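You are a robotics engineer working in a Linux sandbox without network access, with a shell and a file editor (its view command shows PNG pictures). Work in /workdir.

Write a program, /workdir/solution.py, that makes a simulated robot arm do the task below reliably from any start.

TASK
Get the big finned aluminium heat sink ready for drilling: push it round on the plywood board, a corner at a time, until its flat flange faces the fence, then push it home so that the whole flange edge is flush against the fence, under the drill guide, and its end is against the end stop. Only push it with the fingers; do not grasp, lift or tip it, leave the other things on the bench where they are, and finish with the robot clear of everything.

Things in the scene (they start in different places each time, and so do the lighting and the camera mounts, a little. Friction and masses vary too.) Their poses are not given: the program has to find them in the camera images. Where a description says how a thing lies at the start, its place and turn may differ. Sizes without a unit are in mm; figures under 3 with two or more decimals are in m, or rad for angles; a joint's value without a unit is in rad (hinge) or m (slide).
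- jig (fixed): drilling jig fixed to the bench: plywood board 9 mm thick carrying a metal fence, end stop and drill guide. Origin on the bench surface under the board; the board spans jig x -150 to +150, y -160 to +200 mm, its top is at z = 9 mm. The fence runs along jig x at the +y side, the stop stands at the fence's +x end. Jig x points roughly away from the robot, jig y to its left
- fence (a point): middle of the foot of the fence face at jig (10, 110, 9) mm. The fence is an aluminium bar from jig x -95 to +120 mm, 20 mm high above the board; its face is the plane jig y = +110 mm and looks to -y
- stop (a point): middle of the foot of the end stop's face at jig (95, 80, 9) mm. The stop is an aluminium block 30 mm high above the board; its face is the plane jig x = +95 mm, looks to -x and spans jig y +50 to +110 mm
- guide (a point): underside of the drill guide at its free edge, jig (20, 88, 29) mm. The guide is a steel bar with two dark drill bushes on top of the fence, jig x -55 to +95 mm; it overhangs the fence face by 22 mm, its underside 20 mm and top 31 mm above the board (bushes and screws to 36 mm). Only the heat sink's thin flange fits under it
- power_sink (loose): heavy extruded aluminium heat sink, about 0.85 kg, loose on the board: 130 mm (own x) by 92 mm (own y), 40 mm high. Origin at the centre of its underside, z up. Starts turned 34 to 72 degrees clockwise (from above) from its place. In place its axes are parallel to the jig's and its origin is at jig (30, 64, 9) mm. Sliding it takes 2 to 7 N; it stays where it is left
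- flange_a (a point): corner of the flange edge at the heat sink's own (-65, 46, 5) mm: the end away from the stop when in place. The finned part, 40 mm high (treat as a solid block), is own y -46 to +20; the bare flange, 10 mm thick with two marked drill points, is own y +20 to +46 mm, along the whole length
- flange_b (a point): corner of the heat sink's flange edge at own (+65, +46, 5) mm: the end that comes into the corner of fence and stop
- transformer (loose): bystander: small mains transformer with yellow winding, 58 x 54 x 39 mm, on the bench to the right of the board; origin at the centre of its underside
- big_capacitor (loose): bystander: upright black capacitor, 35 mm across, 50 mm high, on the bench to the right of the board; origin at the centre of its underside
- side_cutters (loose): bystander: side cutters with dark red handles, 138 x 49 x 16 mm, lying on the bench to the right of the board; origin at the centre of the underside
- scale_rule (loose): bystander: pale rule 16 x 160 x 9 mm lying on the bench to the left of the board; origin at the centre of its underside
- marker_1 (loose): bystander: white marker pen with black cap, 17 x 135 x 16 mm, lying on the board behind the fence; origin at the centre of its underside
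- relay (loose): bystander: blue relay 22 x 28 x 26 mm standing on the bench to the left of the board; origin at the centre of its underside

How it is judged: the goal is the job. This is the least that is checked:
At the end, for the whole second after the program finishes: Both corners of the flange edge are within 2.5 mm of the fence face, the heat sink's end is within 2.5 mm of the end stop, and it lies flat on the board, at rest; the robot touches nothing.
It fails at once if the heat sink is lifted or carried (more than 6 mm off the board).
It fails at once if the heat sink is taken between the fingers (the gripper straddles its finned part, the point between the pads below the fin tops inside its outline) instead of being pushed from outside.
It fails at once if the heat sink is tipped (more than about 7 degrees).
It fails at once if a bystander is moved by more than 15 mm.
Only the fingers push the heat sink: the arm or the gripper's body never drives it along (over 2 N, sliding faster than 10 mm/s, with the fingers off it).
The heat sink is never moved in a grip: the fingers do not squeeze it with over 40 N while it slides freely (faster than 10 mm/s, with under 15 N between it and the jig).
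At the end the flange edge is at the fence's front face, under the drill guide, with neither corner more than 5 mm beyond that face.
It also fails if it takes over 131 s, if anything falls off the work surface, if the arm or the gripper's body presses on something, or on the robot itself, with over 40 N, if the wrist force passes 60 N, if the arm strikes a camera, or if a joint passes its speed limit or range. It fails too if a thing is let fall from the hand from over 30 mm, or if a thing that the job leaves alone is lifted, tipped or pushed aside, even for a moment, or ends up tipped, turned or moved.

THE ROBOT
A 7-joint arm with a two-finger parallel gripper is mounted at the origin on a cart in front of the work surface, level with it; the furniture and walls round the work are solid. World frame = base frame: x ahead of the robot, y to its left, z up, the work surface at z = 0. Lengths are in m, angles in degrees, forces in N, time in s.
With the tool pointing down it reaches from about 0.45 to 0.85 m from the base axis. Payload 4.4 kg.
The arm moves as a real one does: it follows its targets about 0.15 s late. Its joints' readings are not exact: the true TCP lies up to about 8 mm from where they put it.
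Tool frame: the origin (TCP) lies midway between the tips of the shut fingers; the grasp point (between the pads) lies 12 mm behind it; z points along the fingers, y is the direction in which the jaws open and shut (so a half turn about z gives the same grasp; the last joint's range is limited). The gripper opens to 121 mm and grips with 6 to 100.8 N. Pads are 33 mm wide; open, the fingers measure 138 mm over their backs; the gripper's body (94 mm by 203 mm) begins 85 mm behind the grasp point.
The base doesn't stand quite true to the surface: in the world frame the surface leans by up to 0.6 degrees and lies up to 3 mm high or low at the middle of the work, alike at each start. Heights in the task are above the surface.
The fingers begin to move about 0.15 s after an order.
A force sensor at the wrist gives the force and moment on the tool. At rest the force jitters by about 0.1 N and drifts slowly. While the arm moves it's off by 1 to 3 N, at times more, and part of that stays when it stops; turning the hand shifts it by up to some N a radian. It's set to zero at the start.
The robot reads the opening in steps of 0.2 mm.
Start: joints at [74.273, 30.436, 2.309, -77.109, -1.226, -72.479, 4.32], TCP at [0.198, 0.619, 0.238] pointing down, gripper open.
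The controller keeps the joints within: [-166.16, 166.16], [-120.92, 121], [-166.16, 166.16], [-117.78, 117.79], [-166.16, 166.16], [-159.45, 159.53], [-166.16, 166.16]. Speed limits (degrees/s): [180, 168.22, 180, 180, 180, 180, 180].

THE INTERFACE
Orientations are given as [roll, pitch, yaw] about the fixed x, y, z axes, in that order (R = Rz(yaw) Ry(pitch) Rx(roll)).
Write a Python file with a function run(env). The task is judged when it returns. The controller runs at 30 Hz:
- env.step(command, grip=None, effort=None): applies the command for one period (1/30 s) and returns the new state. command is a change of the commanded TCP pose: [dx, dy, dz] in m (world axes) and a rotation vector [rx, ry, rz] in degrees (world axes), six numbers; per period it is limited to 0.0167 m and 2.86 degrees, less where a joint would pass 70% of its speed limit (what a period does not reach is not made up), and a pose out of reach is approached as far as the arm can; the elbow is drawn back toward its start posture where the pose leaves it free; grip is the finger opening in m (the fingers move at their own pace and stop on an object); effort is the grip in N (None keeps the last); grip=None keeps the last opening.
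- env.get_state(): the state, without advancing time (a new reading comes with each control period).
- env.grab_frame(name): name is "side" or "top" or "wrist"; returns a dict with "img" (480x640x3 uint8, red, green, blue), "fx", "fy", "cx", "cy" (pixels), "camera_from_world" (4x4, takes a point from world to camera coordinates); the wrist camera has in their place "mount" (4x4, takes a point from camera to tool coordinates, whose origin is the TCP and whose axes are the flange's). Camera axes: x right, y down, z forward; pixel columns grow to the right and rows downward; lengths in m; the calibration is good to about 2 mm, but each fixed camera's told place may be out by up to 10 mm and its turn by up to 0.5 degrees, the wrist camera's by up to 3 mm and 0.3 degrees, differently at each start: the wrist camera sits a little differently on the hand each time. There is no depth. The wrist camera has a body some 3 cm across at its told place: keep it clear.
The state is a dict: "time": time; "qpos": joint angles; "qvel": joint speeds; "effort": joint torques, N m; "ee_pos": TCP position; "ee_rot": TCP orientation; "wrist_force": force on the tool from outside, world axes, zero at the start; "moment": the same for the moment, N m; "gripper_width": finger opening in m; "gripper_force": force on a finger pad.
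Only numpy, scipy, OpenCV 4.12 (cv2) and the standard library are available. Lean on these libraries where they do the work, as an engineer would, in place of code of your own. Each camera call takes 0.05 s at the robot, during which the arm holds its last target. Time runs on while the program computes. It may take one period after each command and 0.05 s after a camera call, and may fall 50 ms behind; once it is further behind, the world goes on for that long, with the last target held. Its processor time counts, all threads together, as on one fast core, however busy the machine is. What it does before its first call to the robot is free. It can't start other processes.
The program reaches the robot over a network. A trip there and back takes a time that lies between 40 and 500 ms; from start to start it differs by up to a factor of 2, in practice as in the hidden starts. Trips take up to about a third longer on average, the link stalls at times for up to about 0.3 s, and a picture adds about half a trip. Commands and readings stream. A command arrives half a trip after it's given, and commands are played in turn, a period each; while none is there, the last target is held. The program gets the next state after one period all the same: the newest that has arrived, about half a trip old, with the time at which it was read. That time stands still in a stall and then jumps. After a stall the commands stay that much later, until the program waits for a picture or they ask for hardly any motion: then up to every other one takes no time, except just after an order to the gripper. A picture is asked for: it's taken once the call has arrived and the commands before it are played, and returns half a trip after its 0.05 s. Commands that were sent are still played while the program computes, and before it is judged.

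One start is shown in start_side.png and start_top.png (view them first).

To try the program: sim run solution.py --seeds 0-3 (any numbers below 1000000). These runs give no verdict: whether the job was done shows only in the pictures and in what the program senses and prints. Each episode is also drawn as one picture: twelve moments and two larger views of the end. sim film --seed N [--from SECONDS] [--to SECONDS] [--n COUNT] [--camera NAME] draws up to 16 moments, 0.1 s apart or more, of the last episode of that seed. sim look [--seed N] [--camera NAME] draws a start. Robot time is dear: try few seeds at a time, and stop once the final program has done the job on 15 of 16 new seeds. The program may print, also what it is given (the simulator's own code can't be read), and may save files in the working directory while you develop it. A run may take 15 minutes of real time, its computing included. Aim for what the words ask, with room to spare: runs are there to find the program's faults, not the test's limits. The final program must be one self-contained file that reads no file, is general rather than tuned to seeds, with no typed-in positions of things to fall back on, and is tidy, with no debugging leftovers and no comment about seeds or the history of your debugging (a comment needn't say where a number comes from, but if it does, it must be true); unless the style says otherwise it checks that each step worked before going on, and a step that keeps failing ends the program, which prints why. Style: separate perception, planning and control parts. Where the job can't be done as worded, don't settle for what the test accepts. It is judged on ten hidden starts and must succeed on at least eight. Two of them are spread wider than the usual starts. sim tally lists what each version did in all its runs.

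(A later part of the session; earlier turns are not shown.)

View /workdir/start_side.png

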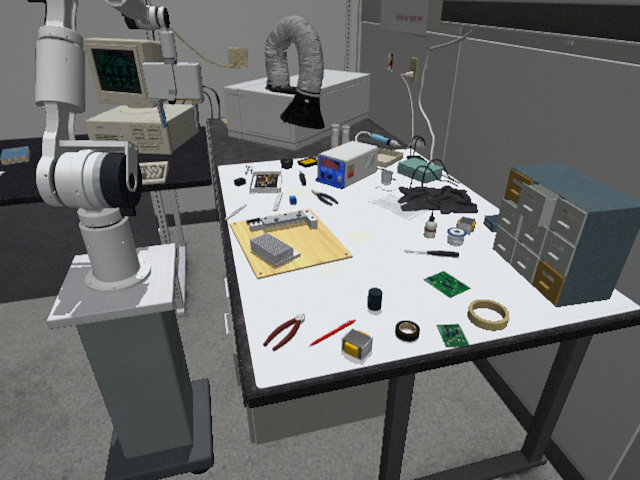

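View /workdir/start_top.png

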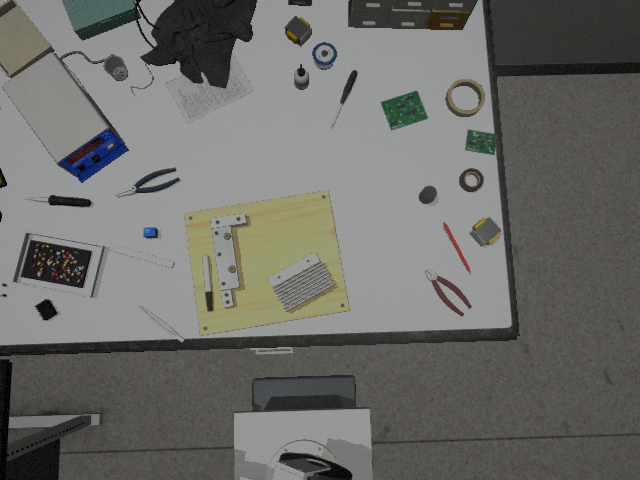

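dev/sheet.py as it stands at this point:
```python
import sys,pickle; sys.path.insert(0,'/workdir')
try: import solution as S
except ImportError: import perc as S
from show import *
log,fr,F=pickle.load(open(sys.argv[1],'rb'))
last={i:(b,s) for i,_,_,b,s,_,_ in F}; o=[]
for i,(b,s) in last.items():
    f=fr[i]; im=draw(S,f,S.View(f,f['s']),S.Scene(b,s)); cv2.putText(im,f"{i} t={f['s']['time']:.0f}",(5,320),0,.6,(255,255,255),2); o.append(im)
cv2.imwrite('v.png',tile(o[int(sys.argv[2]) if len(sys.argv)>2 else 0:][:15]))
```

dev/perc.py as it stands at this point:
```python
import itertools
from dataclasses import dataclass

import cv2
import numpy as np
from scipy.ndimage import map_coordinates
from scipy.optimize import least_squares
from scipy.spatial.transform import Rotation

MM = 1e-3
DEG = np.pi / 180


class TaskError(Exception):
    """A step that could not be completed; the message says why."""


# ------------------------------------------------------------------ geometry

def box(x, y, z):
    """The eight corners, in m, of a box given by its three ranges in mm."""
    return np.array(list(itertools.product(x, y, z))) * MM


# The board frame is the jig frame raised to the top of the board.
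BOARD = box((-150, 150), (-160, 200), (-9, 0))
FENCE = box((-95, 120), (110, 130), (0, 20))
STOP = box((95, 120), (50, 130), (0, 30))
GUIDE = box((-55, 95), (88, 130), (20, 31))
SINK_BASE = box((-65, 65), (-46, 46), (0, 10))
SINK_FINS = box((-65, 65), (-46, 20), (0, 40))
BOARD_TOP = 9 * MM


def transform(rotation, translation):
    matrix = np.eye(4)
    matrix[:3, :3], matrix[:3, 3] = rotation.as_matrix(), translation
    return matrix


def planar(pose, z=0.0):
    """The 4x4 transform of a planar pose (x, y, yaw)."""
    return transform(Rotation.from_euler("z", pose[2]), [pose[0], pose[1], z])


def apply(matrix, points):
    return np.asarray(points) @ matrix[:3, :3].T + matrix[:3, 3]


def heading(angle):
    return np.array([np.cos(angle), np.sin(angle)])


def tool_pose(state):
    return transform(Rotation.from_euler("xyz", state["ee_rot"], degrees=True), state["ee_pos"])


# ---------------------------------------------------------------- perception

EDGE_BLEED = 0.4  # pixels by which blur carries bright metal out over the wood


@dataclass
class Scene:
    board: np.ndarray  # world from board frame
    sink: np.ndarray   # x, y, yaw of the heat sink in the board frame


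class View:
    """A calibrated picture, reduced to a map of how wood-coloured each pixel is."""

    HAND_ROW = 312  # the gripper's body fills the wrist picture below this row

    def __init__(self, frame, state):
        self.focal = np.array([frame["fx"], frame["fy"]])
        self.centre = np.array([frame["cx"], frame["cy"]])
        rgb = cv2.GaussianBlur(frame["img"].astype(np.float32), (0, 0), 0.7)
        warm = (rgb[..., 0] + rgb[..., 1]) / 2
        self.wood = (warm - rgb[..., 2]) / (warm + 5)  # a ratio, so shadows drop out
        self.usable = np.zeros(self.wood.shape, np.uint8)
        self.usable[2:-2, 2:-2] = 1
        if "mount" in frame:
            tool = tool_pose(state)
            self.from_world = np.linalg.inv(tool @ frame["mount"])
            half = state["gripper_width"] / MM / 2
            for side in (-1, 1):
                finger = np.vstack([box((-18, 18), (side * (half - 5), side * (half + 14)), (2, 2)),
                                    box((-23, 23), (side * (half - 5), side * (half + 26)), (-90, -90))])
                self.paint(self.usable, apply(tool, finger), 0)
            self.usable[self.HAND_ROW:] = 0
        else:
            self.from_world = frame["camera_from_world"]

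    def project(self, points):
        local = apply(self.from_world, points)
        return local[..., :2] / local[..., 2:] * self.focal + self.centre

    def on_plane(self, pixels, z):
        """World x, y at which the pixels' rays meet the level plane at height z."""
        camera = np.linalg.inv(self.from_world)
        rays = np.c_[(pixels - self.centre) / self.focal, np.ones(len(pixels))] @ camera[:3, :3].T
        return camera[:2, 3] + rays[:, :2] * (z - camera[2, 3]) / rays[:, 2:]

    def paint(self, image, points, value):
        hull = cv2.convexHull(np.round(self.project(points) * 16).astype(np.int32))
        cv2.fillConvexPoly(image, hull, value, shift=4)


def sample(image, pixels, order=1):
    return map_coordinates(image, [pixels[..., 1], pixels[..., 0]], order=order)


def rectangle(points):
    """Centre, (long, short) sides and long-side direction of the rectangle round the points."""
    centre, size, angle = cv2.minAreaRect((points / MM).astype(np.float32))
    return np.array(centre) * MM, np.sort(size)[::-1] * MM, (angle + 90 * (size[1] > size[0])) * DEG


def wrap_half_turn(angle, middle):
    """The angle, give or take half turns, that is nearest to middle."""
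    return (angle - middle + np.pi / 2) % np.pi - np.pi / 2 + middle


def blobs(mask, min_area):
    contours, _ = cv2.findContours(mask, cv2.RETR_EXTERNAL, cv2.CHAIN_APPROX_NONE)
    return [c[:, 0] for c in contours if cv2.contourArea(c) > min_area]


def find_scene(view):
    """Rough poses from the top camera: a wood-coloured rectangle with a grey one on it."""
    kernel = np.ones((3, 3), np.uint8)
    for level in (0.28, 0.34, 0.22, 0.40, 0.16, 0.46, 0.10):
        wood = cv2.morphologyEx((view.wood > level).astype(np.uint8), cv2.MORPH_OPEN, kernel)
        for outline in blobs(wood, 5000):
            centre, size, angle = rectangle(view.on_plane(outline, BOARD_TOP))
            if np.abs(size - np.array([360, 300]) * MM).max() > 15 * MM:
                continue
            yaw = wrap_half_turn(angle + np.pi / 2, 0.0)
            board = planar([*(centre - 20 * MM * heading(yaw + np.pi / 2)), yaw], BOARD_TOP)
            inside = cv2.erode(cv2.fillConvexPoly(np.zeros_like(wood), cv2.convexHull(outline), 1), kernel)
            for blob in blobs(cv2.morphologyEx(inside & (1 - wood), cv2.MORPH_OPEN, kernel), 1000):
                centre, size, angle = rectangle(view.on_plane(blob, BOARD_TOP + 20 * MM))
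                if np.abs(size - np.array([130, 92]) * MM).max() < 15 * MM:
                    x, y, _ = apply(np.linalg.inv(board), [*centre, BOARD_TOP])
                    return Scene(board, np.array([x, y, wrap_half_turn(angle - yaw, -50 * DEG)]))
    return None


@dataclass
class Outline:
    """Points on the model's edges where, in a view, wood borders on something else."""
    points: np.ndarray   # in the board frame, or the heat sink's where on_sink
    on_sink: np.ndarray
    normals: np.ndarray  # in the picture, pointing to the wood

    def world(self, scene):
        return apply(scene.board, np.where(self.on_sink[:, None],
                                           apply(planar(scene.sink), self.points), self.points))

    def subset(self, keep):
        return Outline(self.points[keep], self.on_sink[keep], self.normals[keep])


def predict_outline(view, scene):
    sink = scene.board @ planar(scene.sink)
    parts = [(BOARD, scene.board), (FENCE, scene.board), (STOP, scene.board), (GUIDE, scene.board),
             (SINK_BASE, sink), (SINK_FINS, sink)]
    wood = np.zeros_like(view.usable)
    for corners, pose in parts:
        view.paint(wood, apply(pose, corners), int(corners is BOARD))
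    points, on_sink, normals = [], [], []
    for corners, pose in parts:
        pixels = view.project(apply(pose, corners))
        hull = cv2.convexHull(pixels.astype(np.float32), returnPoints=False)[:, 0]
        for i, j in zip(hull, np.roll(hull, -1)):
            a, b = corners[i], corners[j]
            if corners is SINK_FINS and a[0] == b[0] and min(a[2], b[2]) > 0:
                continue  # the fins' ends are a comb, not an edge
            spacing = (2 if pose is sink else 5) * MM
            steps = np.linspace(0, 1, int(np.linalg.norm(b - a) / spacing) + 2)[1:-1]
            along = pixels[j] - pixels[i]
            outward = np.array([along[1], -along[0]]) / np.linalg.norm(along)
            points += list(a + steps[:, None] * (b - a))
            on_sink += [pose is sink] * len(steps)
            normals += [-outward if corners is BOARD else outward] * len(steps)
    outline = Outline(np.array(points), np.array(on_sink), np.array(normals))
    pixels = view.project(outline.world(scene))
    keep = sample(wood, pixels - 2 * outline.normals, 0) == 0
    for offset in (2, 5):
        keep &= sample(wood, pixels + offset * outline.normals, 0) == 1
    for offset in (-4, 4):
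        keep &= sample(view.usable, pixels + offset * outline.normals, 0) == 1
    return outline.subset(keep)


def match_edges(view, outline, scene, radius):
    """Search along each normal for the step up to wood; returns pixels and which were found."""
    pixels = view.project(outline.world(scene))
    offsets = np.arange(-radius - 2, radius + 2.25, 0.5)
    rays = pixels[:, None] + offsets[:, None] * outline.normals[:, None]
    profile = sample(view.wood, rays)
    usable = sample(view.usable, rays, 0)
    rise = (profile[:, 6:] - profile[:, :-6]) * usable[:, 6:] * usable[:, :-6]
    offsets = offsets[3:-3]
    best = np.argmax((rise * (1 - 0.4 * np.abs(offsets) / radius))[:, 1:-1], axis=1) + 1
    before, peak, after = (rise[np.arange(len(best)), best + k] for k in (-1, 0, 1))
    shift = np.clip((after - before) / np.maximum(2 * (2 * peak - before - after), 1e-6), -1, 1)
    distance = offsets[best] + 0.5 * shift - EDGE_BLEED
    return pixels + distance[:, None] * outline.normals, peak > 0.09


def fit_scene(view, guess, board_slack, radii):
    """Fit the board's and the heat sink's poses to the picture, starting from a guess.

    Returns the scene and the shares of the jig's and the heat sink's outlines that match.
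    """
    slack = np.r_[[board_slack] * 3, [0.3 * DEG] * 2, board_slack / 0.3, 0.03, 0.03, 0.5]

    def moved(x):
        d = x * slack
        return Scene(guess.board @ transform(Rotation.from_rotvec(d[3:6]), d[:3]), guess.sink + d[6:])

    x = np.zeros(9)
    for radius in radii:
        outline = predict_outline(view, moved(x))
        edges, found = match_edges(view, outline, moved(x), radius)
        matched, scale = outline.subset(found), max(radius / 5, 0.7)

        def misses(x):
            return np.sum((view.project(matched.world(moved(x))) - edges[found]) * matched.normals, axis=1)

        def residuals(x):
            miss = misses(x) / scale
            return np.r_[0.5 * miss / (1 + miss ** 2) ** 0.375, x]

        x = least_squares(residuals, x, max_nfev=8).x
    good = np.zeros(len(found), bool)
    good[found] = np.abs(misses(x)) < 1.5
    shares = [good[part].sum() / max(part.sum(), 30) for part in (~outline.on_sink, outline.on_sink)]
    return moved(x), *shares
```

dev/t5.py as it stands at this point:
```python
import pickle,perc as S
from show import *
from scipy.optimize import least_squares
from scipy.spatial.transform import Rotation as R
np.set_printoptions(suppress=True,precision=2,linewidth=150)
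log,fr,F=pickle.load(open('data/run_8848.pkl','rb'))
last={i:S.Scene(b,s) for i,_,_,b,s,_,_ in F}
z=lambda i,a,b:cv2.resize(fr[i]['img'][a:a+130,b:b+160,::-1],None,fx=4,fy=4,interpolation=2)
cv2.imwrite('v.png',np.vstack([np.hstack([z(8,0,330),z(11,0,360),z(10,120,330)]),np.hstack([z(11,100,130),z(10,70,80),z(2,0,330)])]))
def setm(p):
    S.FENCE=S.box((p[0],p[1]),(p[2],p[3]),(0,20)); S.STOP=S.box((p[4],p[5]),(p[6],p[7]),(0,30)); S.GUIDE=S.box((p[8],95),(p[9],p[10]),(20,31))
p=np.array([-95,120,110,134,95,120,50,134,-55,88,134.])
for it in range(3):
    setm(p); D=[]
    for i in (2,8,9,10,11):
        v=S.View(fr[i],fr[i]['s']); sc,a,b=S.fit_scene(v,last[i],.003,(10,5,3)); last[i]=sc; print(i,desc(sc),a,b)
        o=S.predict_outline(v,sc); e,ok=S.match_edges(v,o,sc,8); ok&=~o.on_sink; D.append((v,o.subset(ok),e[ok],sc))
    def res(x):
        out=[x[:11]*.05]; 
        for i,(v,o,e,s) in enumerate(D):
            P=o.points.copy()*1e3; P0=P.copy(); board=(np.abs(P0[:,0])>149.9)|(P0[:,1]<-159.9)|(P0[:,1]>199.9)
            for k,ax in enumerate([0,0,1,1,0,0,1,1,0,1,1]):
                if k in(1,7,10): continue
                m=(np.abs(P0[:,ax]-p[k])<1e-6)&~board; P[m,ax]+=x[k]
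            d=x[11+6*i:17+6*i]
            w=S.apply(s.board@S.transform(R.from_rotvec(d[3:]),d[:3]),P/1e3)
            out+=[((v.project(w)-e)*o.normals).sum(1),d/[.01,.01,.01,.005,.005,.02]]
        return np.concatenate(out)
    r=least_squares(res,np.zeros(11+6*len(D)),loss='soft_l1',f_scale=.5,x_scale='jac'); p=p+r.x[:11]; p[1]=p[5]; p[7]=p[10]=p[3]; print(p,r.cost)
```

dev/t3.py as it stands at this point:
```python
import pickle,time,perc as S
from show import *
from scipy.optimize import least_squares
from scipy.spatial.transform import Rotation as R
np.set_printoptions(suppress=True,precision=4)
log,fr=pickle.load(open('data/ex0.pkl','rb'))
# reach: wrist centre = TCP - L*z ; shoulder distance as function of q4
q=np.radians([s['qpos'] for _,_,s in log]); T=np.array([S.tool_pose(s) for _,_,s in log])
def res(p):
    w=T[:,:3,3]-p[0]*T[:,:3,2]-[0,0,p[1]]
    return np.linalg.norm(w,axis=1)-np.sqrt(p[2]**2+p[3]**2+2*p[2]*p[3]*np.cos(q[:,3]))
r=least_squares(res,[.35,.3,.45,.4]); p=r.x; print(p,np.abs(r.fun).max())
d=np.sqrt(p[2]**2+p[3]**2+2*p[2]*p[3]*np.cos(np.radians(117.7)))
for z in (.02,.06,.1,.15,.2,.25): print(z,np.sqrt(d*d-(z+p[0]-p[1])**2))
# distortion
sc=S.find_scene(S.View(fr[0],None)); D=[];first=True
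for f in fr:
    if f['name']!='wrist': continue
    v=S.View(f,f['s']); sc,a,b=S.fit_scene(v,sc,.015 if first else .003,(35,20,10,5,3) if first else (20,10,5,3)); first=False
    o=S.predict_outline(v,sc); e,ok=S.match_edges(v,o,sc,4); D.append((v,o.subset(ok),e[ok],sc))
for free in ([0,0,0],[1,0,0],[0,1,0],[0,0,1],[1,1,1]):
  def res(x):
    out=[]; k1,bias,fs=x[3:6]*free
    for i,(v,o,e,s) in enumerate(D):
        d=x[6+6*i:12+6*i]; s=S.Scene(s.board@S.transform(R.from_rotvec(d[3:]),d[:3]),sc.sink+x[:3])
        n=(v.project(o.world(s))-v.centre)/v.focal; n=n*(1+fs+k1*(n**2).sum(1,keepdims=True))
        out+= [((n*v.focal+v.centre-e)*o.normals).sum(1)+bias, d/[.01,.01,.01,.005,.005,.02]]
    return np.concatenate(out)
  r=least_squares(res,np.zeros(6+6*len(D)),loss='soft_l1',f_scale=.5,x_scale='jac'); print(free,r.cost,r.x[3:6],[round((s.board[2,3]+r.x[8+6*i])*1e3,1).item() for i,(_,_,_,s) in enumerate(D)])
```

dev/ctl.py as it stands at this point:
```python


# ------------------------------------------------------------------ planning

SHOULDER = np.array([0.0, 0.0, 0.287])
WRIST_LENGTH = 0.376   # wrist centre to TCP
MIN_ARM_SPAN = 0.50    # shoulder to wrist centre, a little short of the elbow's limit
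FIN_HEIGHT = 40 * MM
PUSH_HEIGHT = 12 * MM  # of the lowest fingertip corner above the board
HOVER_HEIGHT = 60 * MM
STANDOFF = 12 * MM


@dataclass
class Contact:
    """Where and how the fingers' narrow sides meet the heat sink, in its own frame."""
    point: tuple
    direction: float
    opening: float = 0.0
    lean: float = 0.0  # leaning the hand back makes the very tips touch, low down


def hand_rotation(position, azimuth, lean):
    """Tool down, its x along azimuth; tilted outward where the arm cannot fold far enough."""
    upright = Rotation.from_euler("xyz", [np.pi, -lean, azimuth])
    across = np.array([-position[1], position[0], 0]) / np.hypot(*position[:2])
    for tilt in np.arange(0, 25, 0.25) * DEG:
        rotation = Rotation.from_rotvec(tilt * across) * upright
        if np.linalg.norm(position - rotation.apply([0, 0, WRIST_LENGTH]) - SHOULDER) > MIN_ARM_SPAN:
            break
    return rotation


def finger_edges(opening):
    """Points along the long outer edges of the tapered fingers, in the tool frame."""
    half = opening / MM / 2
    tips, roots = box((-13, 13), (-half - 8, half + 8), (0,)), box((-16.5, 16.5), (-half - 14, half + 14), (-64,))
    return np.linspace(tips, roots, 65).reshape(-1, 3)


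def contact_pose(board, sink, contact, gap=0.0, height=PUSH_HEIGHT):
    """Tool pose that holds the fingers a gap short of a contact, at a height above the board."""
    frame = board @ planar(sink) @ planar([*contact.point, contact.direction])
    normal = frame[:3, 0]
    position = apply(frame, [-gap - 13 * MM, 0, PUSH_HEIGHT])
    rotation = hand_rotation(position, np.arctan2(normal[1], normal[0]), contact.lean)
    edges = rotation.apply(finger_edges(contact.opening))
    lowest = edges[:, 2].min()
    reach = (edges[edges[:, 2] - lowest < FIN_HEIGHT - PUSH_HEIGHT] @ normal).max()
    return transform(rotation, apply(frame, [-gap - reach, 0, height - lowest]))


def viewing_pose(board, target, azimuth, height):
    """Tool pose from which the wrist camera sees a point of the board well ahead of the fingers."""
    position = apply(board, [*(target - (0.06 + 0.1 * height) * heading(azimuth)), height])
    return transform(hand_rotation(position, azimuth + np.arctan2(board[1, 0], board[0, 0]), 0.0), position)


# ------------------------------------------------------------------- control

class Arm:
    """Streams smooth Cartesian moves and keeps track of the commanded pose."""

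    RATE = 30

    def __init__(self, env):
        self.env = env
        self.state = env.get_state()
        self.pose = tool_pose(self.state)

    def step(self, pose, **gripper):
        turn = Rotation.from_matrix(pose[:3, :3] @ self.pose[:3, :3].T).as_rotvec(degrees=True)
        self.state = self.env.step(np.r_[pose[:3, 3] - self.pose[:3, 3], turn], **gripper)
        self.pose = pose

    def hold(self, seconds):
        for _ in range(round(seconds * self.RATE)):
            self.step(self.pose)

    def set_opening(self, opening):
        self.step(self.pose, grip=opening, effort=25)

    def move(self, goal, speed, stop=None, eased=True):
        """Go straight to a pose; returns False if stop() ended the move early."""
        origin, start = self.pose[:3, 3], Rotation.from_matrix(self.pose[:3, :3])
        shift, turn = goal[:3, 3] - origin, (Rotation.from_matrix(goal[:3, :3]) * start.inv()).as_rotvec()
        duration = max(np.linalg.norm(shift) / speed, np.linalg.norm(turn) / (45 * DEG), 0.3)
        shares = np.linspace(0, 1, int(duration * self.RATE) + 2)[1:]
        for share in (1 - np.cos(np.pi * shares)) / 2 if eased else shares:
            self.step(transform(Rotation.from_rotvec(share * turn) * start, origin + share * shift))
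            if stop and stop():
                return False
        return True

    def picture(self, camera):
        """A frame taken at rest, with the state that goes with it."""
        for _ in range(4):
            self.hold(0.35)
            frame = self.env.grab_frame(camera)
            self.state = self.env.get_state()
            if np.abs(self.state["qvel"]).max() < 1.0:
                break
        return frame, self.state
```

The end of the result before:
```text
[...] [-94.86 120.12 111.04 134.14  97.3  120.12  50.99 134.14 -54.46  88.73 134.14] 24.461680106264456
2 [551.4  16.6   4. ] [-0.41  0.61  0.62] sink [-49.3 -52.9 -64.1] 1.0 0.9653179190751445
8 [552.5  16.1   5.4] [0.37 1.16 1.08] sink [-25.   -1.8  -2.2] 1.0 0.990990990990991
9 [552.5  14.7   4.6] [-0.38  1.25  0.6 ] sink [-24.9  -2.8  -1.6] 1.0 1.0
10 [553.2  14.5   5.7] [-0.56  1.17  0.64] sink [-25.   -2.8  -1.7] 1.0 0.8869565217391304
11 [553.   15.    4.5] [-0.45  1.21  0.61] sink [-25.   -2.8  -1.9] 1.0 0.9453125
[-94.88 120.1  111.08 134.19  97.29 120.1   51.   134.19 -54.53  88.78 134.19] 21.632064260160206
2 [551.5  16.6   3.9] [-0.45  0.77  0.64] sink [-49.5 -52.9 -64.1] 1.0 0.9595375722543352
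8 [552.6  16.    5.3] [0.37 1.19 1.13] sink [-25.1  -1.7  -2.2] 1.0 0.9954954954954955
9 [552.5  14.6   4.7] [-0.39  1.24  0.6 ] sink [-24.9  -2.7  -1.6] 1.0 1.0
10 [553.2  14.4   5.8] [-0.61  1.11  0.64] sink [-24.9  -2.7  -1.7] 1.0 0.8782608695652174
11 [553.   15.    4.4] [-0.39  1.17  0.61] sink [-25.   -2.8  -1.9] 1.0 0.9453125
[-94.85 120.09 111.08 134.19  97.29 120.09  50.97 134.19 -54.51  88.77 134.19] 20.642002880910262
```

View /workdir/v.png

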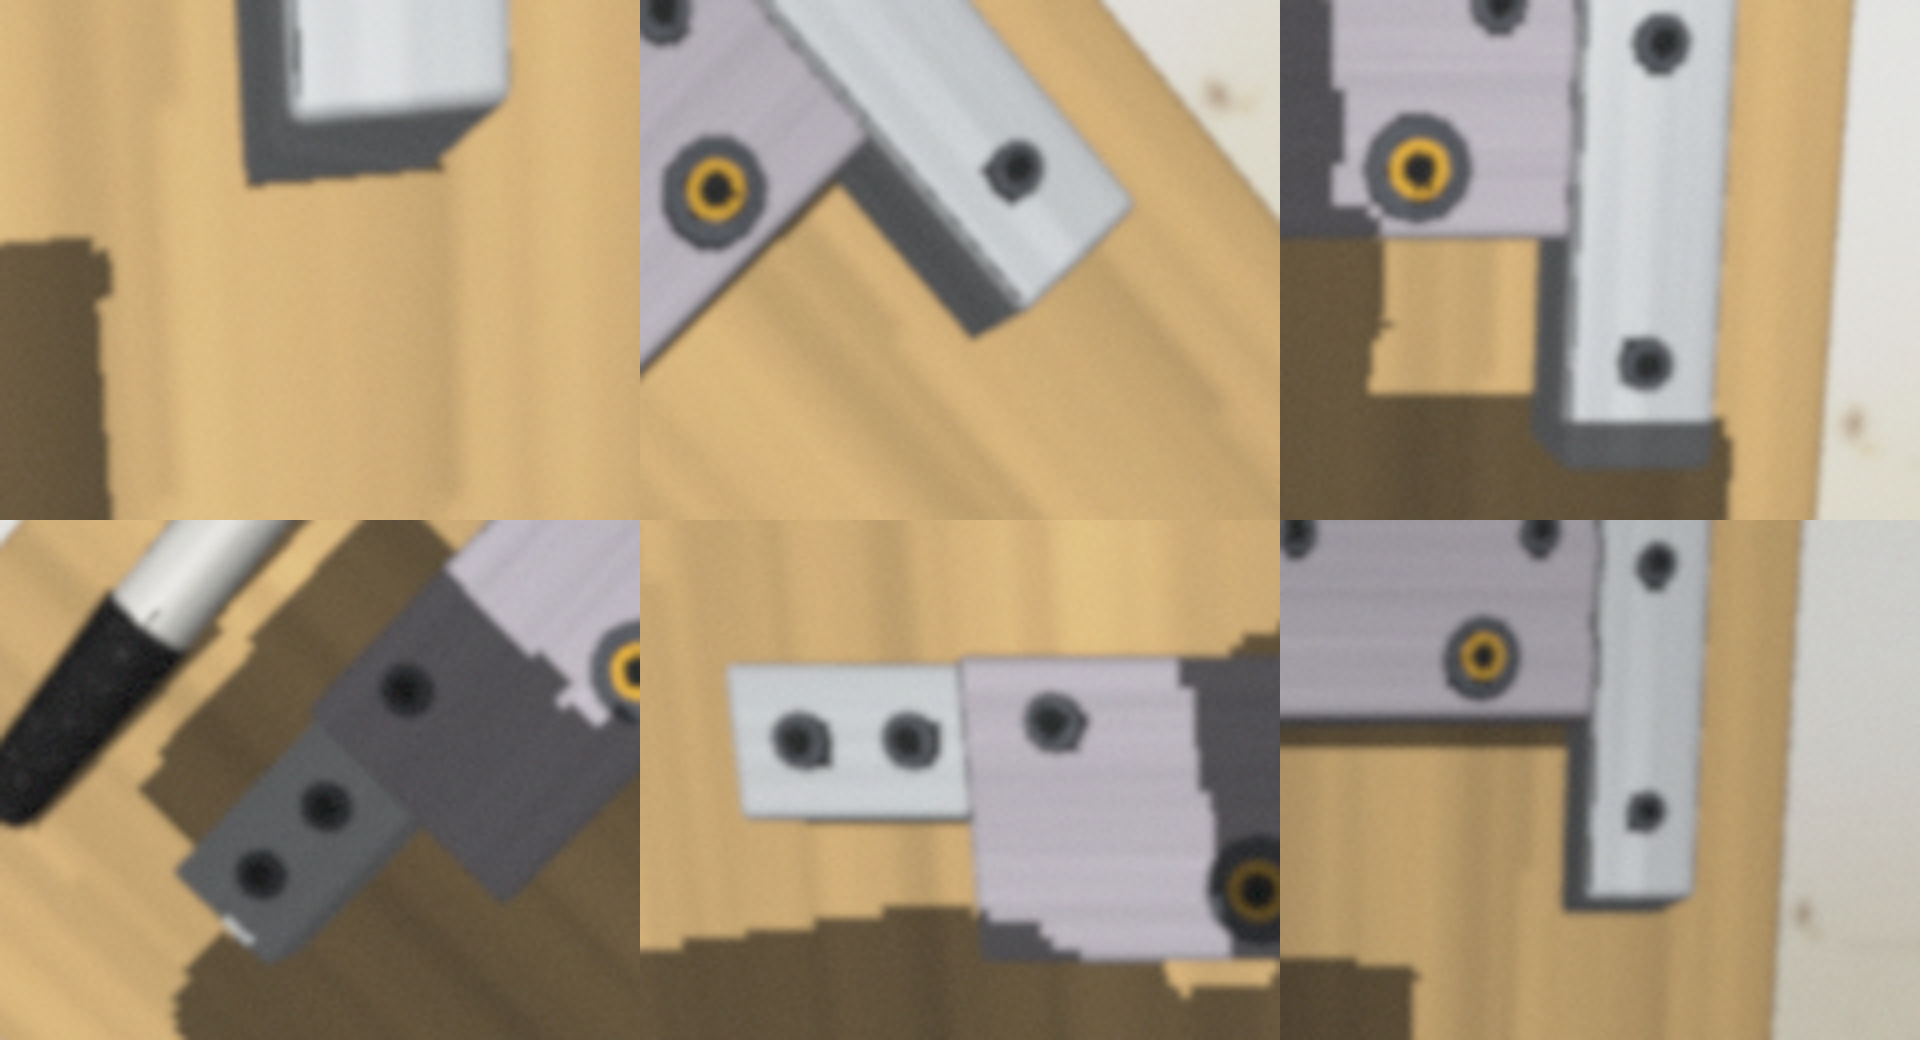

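```bash
cd /workdir; python3 - <<'E'
s=open('dev/perc.py').read()
s=s.replace("""    distance = offsets[best] + 0.5 * shift - EDGE_BLEED
    return pixels + distance[:, None] * outline.normals, peak > 0.09""","""    edges = pixels + (offsets[best] + 0.5 * shift)[:, None] * outline.normals
    # Blur lets the brighter side's colour spill over the edge: take that back.
    contrast = sample(view.brightness, edges + 2 * outline.normals) / sample(view.brightness, edges - 2 * outline.normals)
    return edges + EDGE_SPILL * np.log(contrast)[:, None] * outline.normals, peak > 0.09""")
s=s.replace("EDGE_BLEED = 0.4  # pixels by which blur carries bright metal out over the wood","EDGE_SPILL = 0.8  # pixels of edge shift per e-fold of contrast")
s=s.replace("""        self.wood = (warm - rgb[..., 2]) / (warm + 5)""","""        self.brightness = warm + 5
        self.wood = (warm - rgb[..., 2]) / self.brightness""")
s=s.replace("return map_coordinates(image, [pixels[..., 1], pixels[..., 0]], order=order)","return map_coordinates(image, [pixels[..., 1], pixels[..., 0]], order=order, mode=\"nearest\")")
s=s.replace("130), (","134), (")
open('dev/perc.py','w').write(s)
E
for k in 0.5 0.8 1.1 1.4; do sed "s/^import pickle,perc as S/import pickle,perc as S; S.EDGE_SPILL=$k/" dev/t5.py > dev/t5b.py; python3 dev/t5b.py | tail -1;  sed "s/^import pickle,time,perc as S/import pickle,perc as S; S.EDGE_SPILL=$k/" dev/t3.py > dev/t3b.py; python3 dev/t3b.py | tail -5 | sed -n '1p;3p'; done
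```

```text
[-95.26 120.65 110.83 134.59  96.94 120.65  50.68 134.59 -54.84  88.54 134.59] 22.934167792487845
[0, 0, 0] 186.05860382245413 [-1136.2995   257.0448  -312.7111] [3.2, 3.1, 1.2, 6.1, 6.1, 6.3, -1.9, -0.4, 0.2, 1.9, 5.2, 5.3]
[0, 1, 0] 149.63009184398294 [  249.3297     0.4167 -1433.6471] [3.1, 2.8, 1.9, 5.7, 5.7, 6.0, 0.9, 1.0, 1.7, 3.3, 4.4, 4.5]
[-95.18 120.62 110.72 134.62  96.77 120.62  50.6  134.62 -54.83  88.46 134.62] 43.21773109834902
[0, 0, 0] 177.51496339013556 [-262.0345 -553.5884 -322.0297] [3.3, 2.9, 1.6, 6.0, 6.0, 6.1, -1.5, 0.0, 0.5, 1.9, 5.1, 5.0]
[0, 1, 0] 143.75779251224577 [-1667.8582     0.3885   148.4236] [3.2, 2.7, 2.2, 5.6, 5.6, 5.9, 1.0, 1.3, 1.8, 3.2, 4.3, 4.3]
[-95.2  120.55 110.66 134.57  96.61 120.55  50.57 134.57 -54.9   88.45 134.57] 30.62773248804855
[0, 0, 0] 178.30921420473885 [-146.1343 -304.2125 -937.8963] [3.3, 2.9, 2.1, 5.9, 5.8, 6.0, -0.8, 0.8, 1.0, 2.2, 5.0, 4.9]
[0, 1, 0] 143.3710162042584 [  107.9299     0.3825 -1291.0411] [3.2, 2.7, 2.8, 5.5, 5.5, 5.8, 1.5, 1.9, 2.2, 3.4, 4.2, 4.2]
[-95.2  120.48 110.68 134.57  96.37 120.48  50.6  134.57 -54.95  88.49 134.57] 19.241896212384685
[0, 0, 0] 164.4126178687962 [ -215.2395 -1086.3966   -88.9799] [3.3, 2.8, 2.6, 5.8, 5.7, 5.9, -0.6, 1.1, 1.2, 2.1, 4.9, 4.7]
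[0, 1, 0] 134.44199713824332 [-340.991     0.3414  617.103 ] [3.2, 2.7, 3.3, 5.5, 5.5, 5.7, 1.4, 2.1, 2.2, 3.1, 4.1, 4.2]
```

```bash
cd /workdir; python3 - <<'E'
p=open('dev/perc.py').read().replace("EDGE_SPILL = 0.8","EDGE_SPILL = 1.2")
c=open('dev/ctl.py').read()
head='''"""Push the heat sink round by a corner, then home against the jig's fence and end stop.

Perception fits box models of the jig and the heat sink to their outlines against the plywood.
Planning turns the fitted poses into short pushes. Control streams these to the arm and ends
each push against the jig on the wrist force. Units are m, rad, N and s.
"""
'''
plan='''

# ------------------------------------------------------------------ planning

SHOULDER = np.array([0.0, 0.0, 0.287])
WRIST_LENGTH = 0.376   # wrist centre to TCP
MIN_ARM_SPAN = 0.50    # shoulder to wrist centre, a little short of the elbow's limit
FINGER_REACH = 16 * MM  # TCP to the fingers' narrow side
FIN_HEIGHT = 40 * MM
PUSH_HEIGHT = 12 * MM  # of the lowest fingertip corner above the board
HOVER_HEIGHT = 60 * MM
STANDOFF = 12 * MM

HOME = np.array([30 * MM, 64 * MM, 0.0])  # the heat sink's place in the board frame
LANE_X = HOME[0] - 15 * MM                # where it meets the fence, clear of the stop
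STAGING_Y = HOME[1] - 12 * MM
TURN_STEP = 16 * DEG
SLIDE_STEP = 35 * MM
MAX_CRAB = 22 * DEG  # how far off square the fingers' friction is trusted to steer it


@dataclass
class Contact:
    """Where and how the fingers' narrow sides meet the heat sink, in its own frame."""
    point: tuple
    direction: float
    opening: float = 0.0
    lean: float = 0.0  # leaning the hand back makes the very tips touch, low down


RIGHT_CORNER = Contact((50 * MM, -46 * MM), np.pi / 2)
LEFT_CORNER = Contact((-50 * MM, -46 * MM), np.pi / 2)
BACK_FACE = Contact((0.0, -46 * MM), np.pi / 2, opening=64 * MM, lean=7 * DEG)
END_FACE = Contact((-65 * MM, -3 * MM), 0.0)  # in line with the stop, clear of the guide


def plan_turn(sink):
    """The corner to push and the pose after one stroke; it pivots near its other end."""
    turn = np.clip(-sink[2], -TURN_STEP, TURN_STEP)
    pivot = apply(planar(sink), [-np.sign(turn) * 54 * MM, -6 * MM, 0])
    centre = pivot + apply(planar([0, 0, turn]), [*sink[:2], 0] - pivot)
    return RIGHT_CORNER if turn > 0 else LEFT_CORNER, np.array([*centre[:2], sink[2] + turn])


def plan_slide(sink):
    """The pose after one stroke on the back face: square, nearer the fence and the lane."""
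    remaining = STAGING_Y - sink[1]
    advance = remaining / np.ceil(remaining / SLIDE_STEP)
    sideways = np.tan(MAX_CRAB) * advance
    return np.array([sink[0] + np.clip(LANE_X - sink[0], -sideways, sideways), sink[1] + advance, 0.0])


def hits_jig(start, goal, margin=4 * MM):
    """Whether the heat sink would come within a margin of the jig on its way between two poses."""
    def footprint(points):
        return cv2.convexHull((points[:, :2] / MM).astype(np.float32))

    for pose in np.linspace(start, goal, 6)[1:]:
        for part, obstacle in ((SINK_BASE, STOP), (SINK_BASE, FENCE), (SINK_FINS, GUIDE)):
            grown = apply(planar(pose), part + margin * np.sign(part))
            if cv2.intersectConvexConvex(footprint(grown), footprint(obstacle))[0] > 0:
                return True
    return False


def home_gaps(sink):
    """The wider of the flange corners' gaps to the fence, and the end's gap to the stop."""
    own = np.array([[-65, 46, 0], [65, 46, 0], [65, 16, 0]]) * MM
    offsets = apply(planar(HOME), own) - apply(planar(sink), own)
    return offsets[:2, 1].max(), offsets[2, 0]


def hand_rotation(position, azimuth, lean):
    """Tool down, its x along azimuth; tilted outward where the arm cannot fold far enough."""
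    upright = Rotation.from_euler("xyz", [np.pi, -lean, azimuth])
    across = np.array([-position[1], position[0], 0]) / np.hypot(*position[:2])
    rotations = Rotation.from_rotvec(np.outer(np.arange(0, 25, 0.25) * DEG, across)) * upright
    spans = np.linalg.norm(position - rotations.apply([0, 0, WRIST_LENGTH]) - SHOULDER, axis=1)
    if spans.max() < MIN_ARM_SPAN:
        raise TaskError("the push lies too near the arm's base")
    return rotations[int(np.argmax(spans >= MIN_ARM_SPAN))]


def finger_edges(opening):
    """Points along the long outer edges of the fingers, in the tool frame."""
    half, width = opening / MM / 2, (-FINGER_REACH / MM, FINGER_REACH / MM)
    tips, roots = box(width, (-half - 8, half + 8), (0,)), box(width, (-half - 14, half + 14), (-64,))
    return np.linspace(tips, roots, 65).reshape(-1, 3)


def contact_pose(board, sink, contact, gap=0.0, height=PUSH_HEIGHT):
    """Tool pose that holds the fingers a gap short of a contact, at a height above the board."""
    frame = board @ planar(sink) @ planar([*contact.point, contact.direction])
    normal = frame[:3, 0]
    farthest_back = apply(frame, [-STANDOFF - FINGER_REACH, 0, PUSH_HEIGHT])
    rotation = hand_rotation(farthest_back, np.arctan2(normal[1], normal[0]), contact.lean)
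    edges = rotation.apply(finger_edges(contact.opening))
    lowest = edges[:, 2].min()
    reach = (edges[edges[:, 2] - lowest < FIN_HEIGHT - PUSH_HEIGHT] @ normal).max()
    return transform(rotation, apply(frame, [-gap - reach, 0, height - lowest]))


def viewing_pose(board, point):
    """Tool pose at a point of the board frame, with the wrist camera on the fence's side."""
    position = apply(board, point)
    return transform(hand_rotation(position, np.arctan2(board[1, 1], board[0, 1]), 0.0), position)


def survey_poses(board, start):
    """A way round the arm's base to a view of the whole board."""
    goal = viewing_pose(board, [-10 * MM, -90 * MM, 200 * MM])
    middle = (start[:3, 3] + goal[:3, 3]) / 2
    middle[:2] *= (np.hypot(*start[:2, 3]) + np.hypot(*goal[:2, 3])) / 2 / np.hypot(*middle[:2])
    return transform(Rotation.from_matrix(start[:3, :3]), middle), goal


def inspection_pose(board):
    """The camera just beyond the stop, whence the foot of the heat sink's end shows."""
    return viewing_pose(board, [100 * MM, -30 * MM, 120 * MM])
'''
ctl='''

# ------------------------------------------------------------------- control

TRAVEL_SPEED = 0.18
APPROACH_SPEED = 0.06
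PUSH_SPEED = 0.025
CREEP_SPEED = 0.002    # the force is read some 0.6 s after the command that caused it
CREEP_RANGE = 6 * MM   # either side of where the heat sink should meet the jig
SEATED_FORCE = 11.0    # well above sliding friction
JAM_FORCE = 18.0


class Arm:
    """Streams smooth Cartesian moves and keeps track of the commanded pose."""

    RATE = 30
    TURN_SPEED = 45 * DEG

    def __init__(self, env):
        self.env = env
        self.state = env.get_state()
        self.pose = tool_pose(self.state)
        self.force_zero = np.zeros(3)

    def step(self, pose, **gripper):
        turn = Rotation.from_matrix(pose[:3, :3] @ self.pose[:3, :3].T).as_rotvec(degrees=True)
        self.state = self.env.step(np.r_[pose[:3, 3] - self.pose[:3, 3], turn], **gripper)
        self.pose = pose

    def hold(self, seconds):
        for _ in range(round(seconds * self.RATE)):
            self.step(self.pose)

    def set_opening(self, opening):
        self.step(self.pose, grip=opening, effort=25)

    def zero_force(self):
        self.force_zero = np.array(self.state["wrist_force"])

    def force(self):
        return np.linalg.norm(self.state["wrist_force"] - self.force_zero)

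    def move(self, goal, speed, force_limit=np.inf, eased=True):
        """Go straight to a pose; returns False if the force limit ended the move early."""
        origin, start = self.pose[:3, 3], Rotation.from_matrix(self.pose[:3, :3])
        shift, turn = goal[:3, 3] - origin, (Rotation.from_matrix(goal[:3, :3]) * start.inv()).as_rotvec()
        duration = max(np.linalg.norm(shift) / speed, np.linalg.norm(turn) / self.TURN_SPEED, 0.3)
        shares = np.linspace(0, 1, int(duration * self.RATE) + 2)[1:]
        for share in (1 - np.cos(np.pi * shares)) / 2 if eased else shares:
            self.step(transform(Rotation.from_rotvec(share * turn) * start, origin + share * shift))
            if self.force() > force_limit:
                return False
        return True

    def shifted(self, offset):
        return transform(Rotation.from_matrix(self.pose[:3, :3]), self.pose[:3, 3] + offset)

    def view(self, camera):
        """A picture taken at rest. Where the arm fell short, its true pose becomes the target."""
        for _ in range(4):
            self.hold(0.4)
            frame = self.env.grab_frame(camera)
            self.state = self.env.get_state()
            if np.abs(self.state["qvel"]).max() < 1.0:
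                break
        if np.linalg.norm(self.state["ee_pos"] - self.pose[:3, 3]) > 4 * MM and self.force() < SEATED_FORCE:
            self.pose = tool_pose(self.state)
        return View(frame, self.state)


# ---------------------------------------------------------------------- task

TURN_TOLERANCE = 4 * DEG
HOME_TOLERANCE = 1.2 * MM
LAST_START = 108.0  # no seating push is begun after this time


class Job:
    """The steps of the task, each checked with the wrist camera before the next."""

    def __init__(self, env):
        self.arm = Arm(env)
        self.scene = None
        self.contact = None  # set while the fingers are down at the heat sink

    def report(self, text):
        x, y, yaw = self.scene.sink
        print(f"{self.arm.state['time']:5.1f} s  {text}: heat sink at "
              f"({x / MM:.1f}, {y / MM:.1f}) mm, {yaw / DEG:.1f} deg")

    def look(self, expected=None, board_slack=3 * MM, radii=(20, 10, 5, 3), need_jig=False):
        """Update the scene from the wrist camera, searching more widely if the first fit is poor."""
        guesses = [self.scene.sink if expected is None else expected]
        for _ in range(3):
            view = self.arm.view("wrist")
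            fits = [fit_scene(view, Scene(self.scene.board, guess), board_slack, radii) for guess in guesses]
            scene, jig_match, sink_match = max(fits, key=lambda fit: fit[2])
            if sink_match > 0.7 and (jig_match > 0.7 or not need_jig):
                self.scene = scene
                return
            guesses = [self.scene.sink] + [guesses[0] + [0, 0, turn * DEG] for turn in (-8, 0, 8)]
            radii = (35, 20, 10, 5, 3)
        raise TaskError("the wrist picture does not match the jig and the heat sink")

    def survey(self):
        for _ in range(3):
            self.scene = find_scene(self.arm.view("top"))
            if self.scene:
                break
        else:
            raise TaskError("the top camera does not show the board with the heat sink on it")
        self.arm.set_opening(0.0)
        for pose in survey_poses(self.scene.board, self.arm.pose):
            self.arm.move(pose, TRAVEL_SPEED)
        self.look(board_slack=15 * MM, radii=(35, 20, 10, 5, 3), need_jig=True)
        self.report("found")

    def pose_at(self, sink, gap=0.0, height=PUSH_HEIGHT):
        return contact_pose(self.scene.board, sink, self.contact, gap, height)

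    def engage(self, contact):
        """Bring the fingers down just outside a contact, unless they are there already."""
        if contact is self.contact:
            return
        self.withdraw()
        self.contact = contact
        self.arm.set_opening(contact.opening)
        self.arm.move(self.pose_at(self.scene.sink, STANDOFF, HOVER_HEIGHT), TRAVEL_SPEED)
        self.look()
        self.arm.zero_force()
        if not self.arm.move(self.pose_at(self.scene.sink, STANDOFF), APPROACH_SPEED, SEATED_FORCE):
            self.contact = None
            self.arm.move(self.arm.shifted([0, 0, HOVER_HEIGHT]), APPROACH_SPEED)
            raise TaskError("the fingers met something on the way down")

    def withdraw(self):
        """Back the fingers off the heat sink and raise them above it."""
        if self.contact is None:
            return
        normal = self.scene.board[:3, :2] @ heading(self.scene.sink[2] + self.contact.direction)
        self.arm.move(self.arm.shifted(-STANDOFF * normal), APPROACH_SPEED)
        self.arm.move(self.arm.shifted([0, 0, HOVER_HEIGHT - PUSH_HEIGHT]), APPROACH_SPEED)
        self.contact = None

    def stroke(self, goal):
        """Push the heat sink across the open board toward a pose and see where it went."""
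        if hits_jig(self.scene.sink, goal):
            raise TaskError("the jig is in the way of the next push")
        if not self.arm.move(self.pose_at(goal), PUSH_SPEED, JAM_FORCE):
            raise TaskError("the heat sink jammed on the open board")
        self.look(goal)
        self.report("pushed")

    def seat(self, goal, drag=0.0):
        """Push until the jig stops the heat sink, creeping over the last millimetres.

        The fingers drag toward the fence by the given share of their travel.
        """
        board = self.scene.board[:3, :2]
        normal, travel = heading(self.contact.direction), goal[:2] - self.scene.sink[:2]
        goal = goal + [0, min(drag * (travel @ normal), 5 * MM), 0]
        self.arm.move(self.pose_at(self.scene.sink, CREEP_RANGE), APPROACH_SPEED, SEATED_FORCE)
        if self.arm.move(self.pose_at(goal, CREEP_RANGE), PUSH_SPEED, JAM_FORCE):
            beyond = self.arm.shifted(2.3 * CREEP_RANGE * board @ (normal + [0, drag]))
            self.arm.move(beyond, CREEP_SPEED, SEATED_FORCE, eased=False)
        self.scene.sink = np.minimum(goal, HOME)
        self.withdraw()

    def turn(self):
        """Push near a corner, stroke by stroke, until the flange faces the fence."""
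        for _ in range(10):
            if abs(self.scene.sink[2]) < TURN_TOLERANCE:
                return
            self.engage(plan_turn(self.scene.sink)[0])
            self.stroke(plan_turn(self.scene.sink)[1])
        raise TaskError("the heat sink would not turn to face the fence")

    def push_to_fence(self):
        """Both fingers, apart on the back face, keep the heat sink square as it slides."""
        self.engage(BACK_FACE)
        for _ in range(6):
            if self.scene.sink[1] > STAGING_Y - 8 * MM:
                return self.seat(np.array([self.scene.sink[0], HOME[1], 0.0]))
            self.stroke(plan_slide(self.scene.sink))
        raise TaskError("the heat sink would not slide to the fence")

    def push_to_stop(self):
        self.engage(END_FACE)
        self.seat(np.array([HOME[0], self.scene.sink[1], 0.0]), drag=0.12)

    def inspect(self):
        self.arm.set_opening(0.0)
        self.arm.move(inspection_pose(self.scene.board), TRAVEL_SPEED)
        self.look(need_jig=True)
        fence_gap, stop_gap = home_gaps(self.scene.sink)
        self.report(f"gaps {fence_gap / MM:.1f} mm to the fence, {stop_gap / MM:.1f} mm to the stop")
        return fence_gap, stop_gap

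    def push_home(self):
        """Push to the fence, then close the wider gap until none is left."""
        push = self.push_to_fence
        while self.arm.state["time"] < LAST_START:
            push()
            fence_gap, stop_gap = self.inspect()
            if max(fence_gap, stop_gap) < HOME_TOLERANCE:
                return
            push = self.push_to_fence if fence_gap > min(stop_gap, 4 * MM) else self.push_to_stop
        raise TaskError("the heat sink would not seat against both fence and stop")


def run(env):
    job = Job(env)
    try:
        job.survey()
        job.turn()
        job.push_home()
        print("Done: the heat sink is against the fence and the stop.")
    except TaskError as error:
        print(f"Stopped: {error}.")
        job.withdraw()
    job.arm.hold(0.5)
'''
open('solution.py','w').write(head+p+plan+ctl)
E
cat solution.py dev/rec.py > dev/x.py; sim run dev/x.py --seeds 4; python3 dev/sheet.py $(ls -t data/run_* | head -1)
```

View /workdir/v.png

```text
seed 4: ran (54.36 s, 0.05 s of it while the program computed)
  peaks (forces smoothed over 0.04 s; joint_speed as a share of its limit): {'wrist_N': 12.75, 'joint_speed': 0.34}
  printed:
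      7.1 s  found: heat sink at (-47.5, -49.5) mm, -71.2 deg
     13.4 s  pushed: heat sink at (-35.6, -36.6) mm, -55.0 deg
     15.8 s  pushed: heat sink at (-25.5, -22.6) mm, -38.9 deg
     18.2 s  pushed: heat sink at (-20.6, -6.4) mm, -22.5 deg
     20.6 s  pushed: heat sink at (-20.5, 10.2) mm, -6.0 deg
     22.1 s  pushed: heat sink at (-23.0, 15.7) mm, 0.7 deg
     27.8 s  pushed: heat sink at (-19.1, 35.5) mm, 0.2 deg
     29.6 s  pushed: heat sink at (-15.0, 53.6) mm, 0.5 deg
     37.3 s  gaps 0.9 mm to the fence, 45.5 mm to the stop: heat sink at (-15.5, 63.3) mm, 0.1 deg
     52.2 s  gaps 0.8 mm to the fence, 0.5 mm to the stop: heat sink at (29.6, 63.5) mm, 0.2 deg
    Done: the heat sink is against the fence and the stop.
    /workdir/data/run_8211.pkl
seed 4 drawn, picture: /workdir/pics/film_5_4.png
1 run
```

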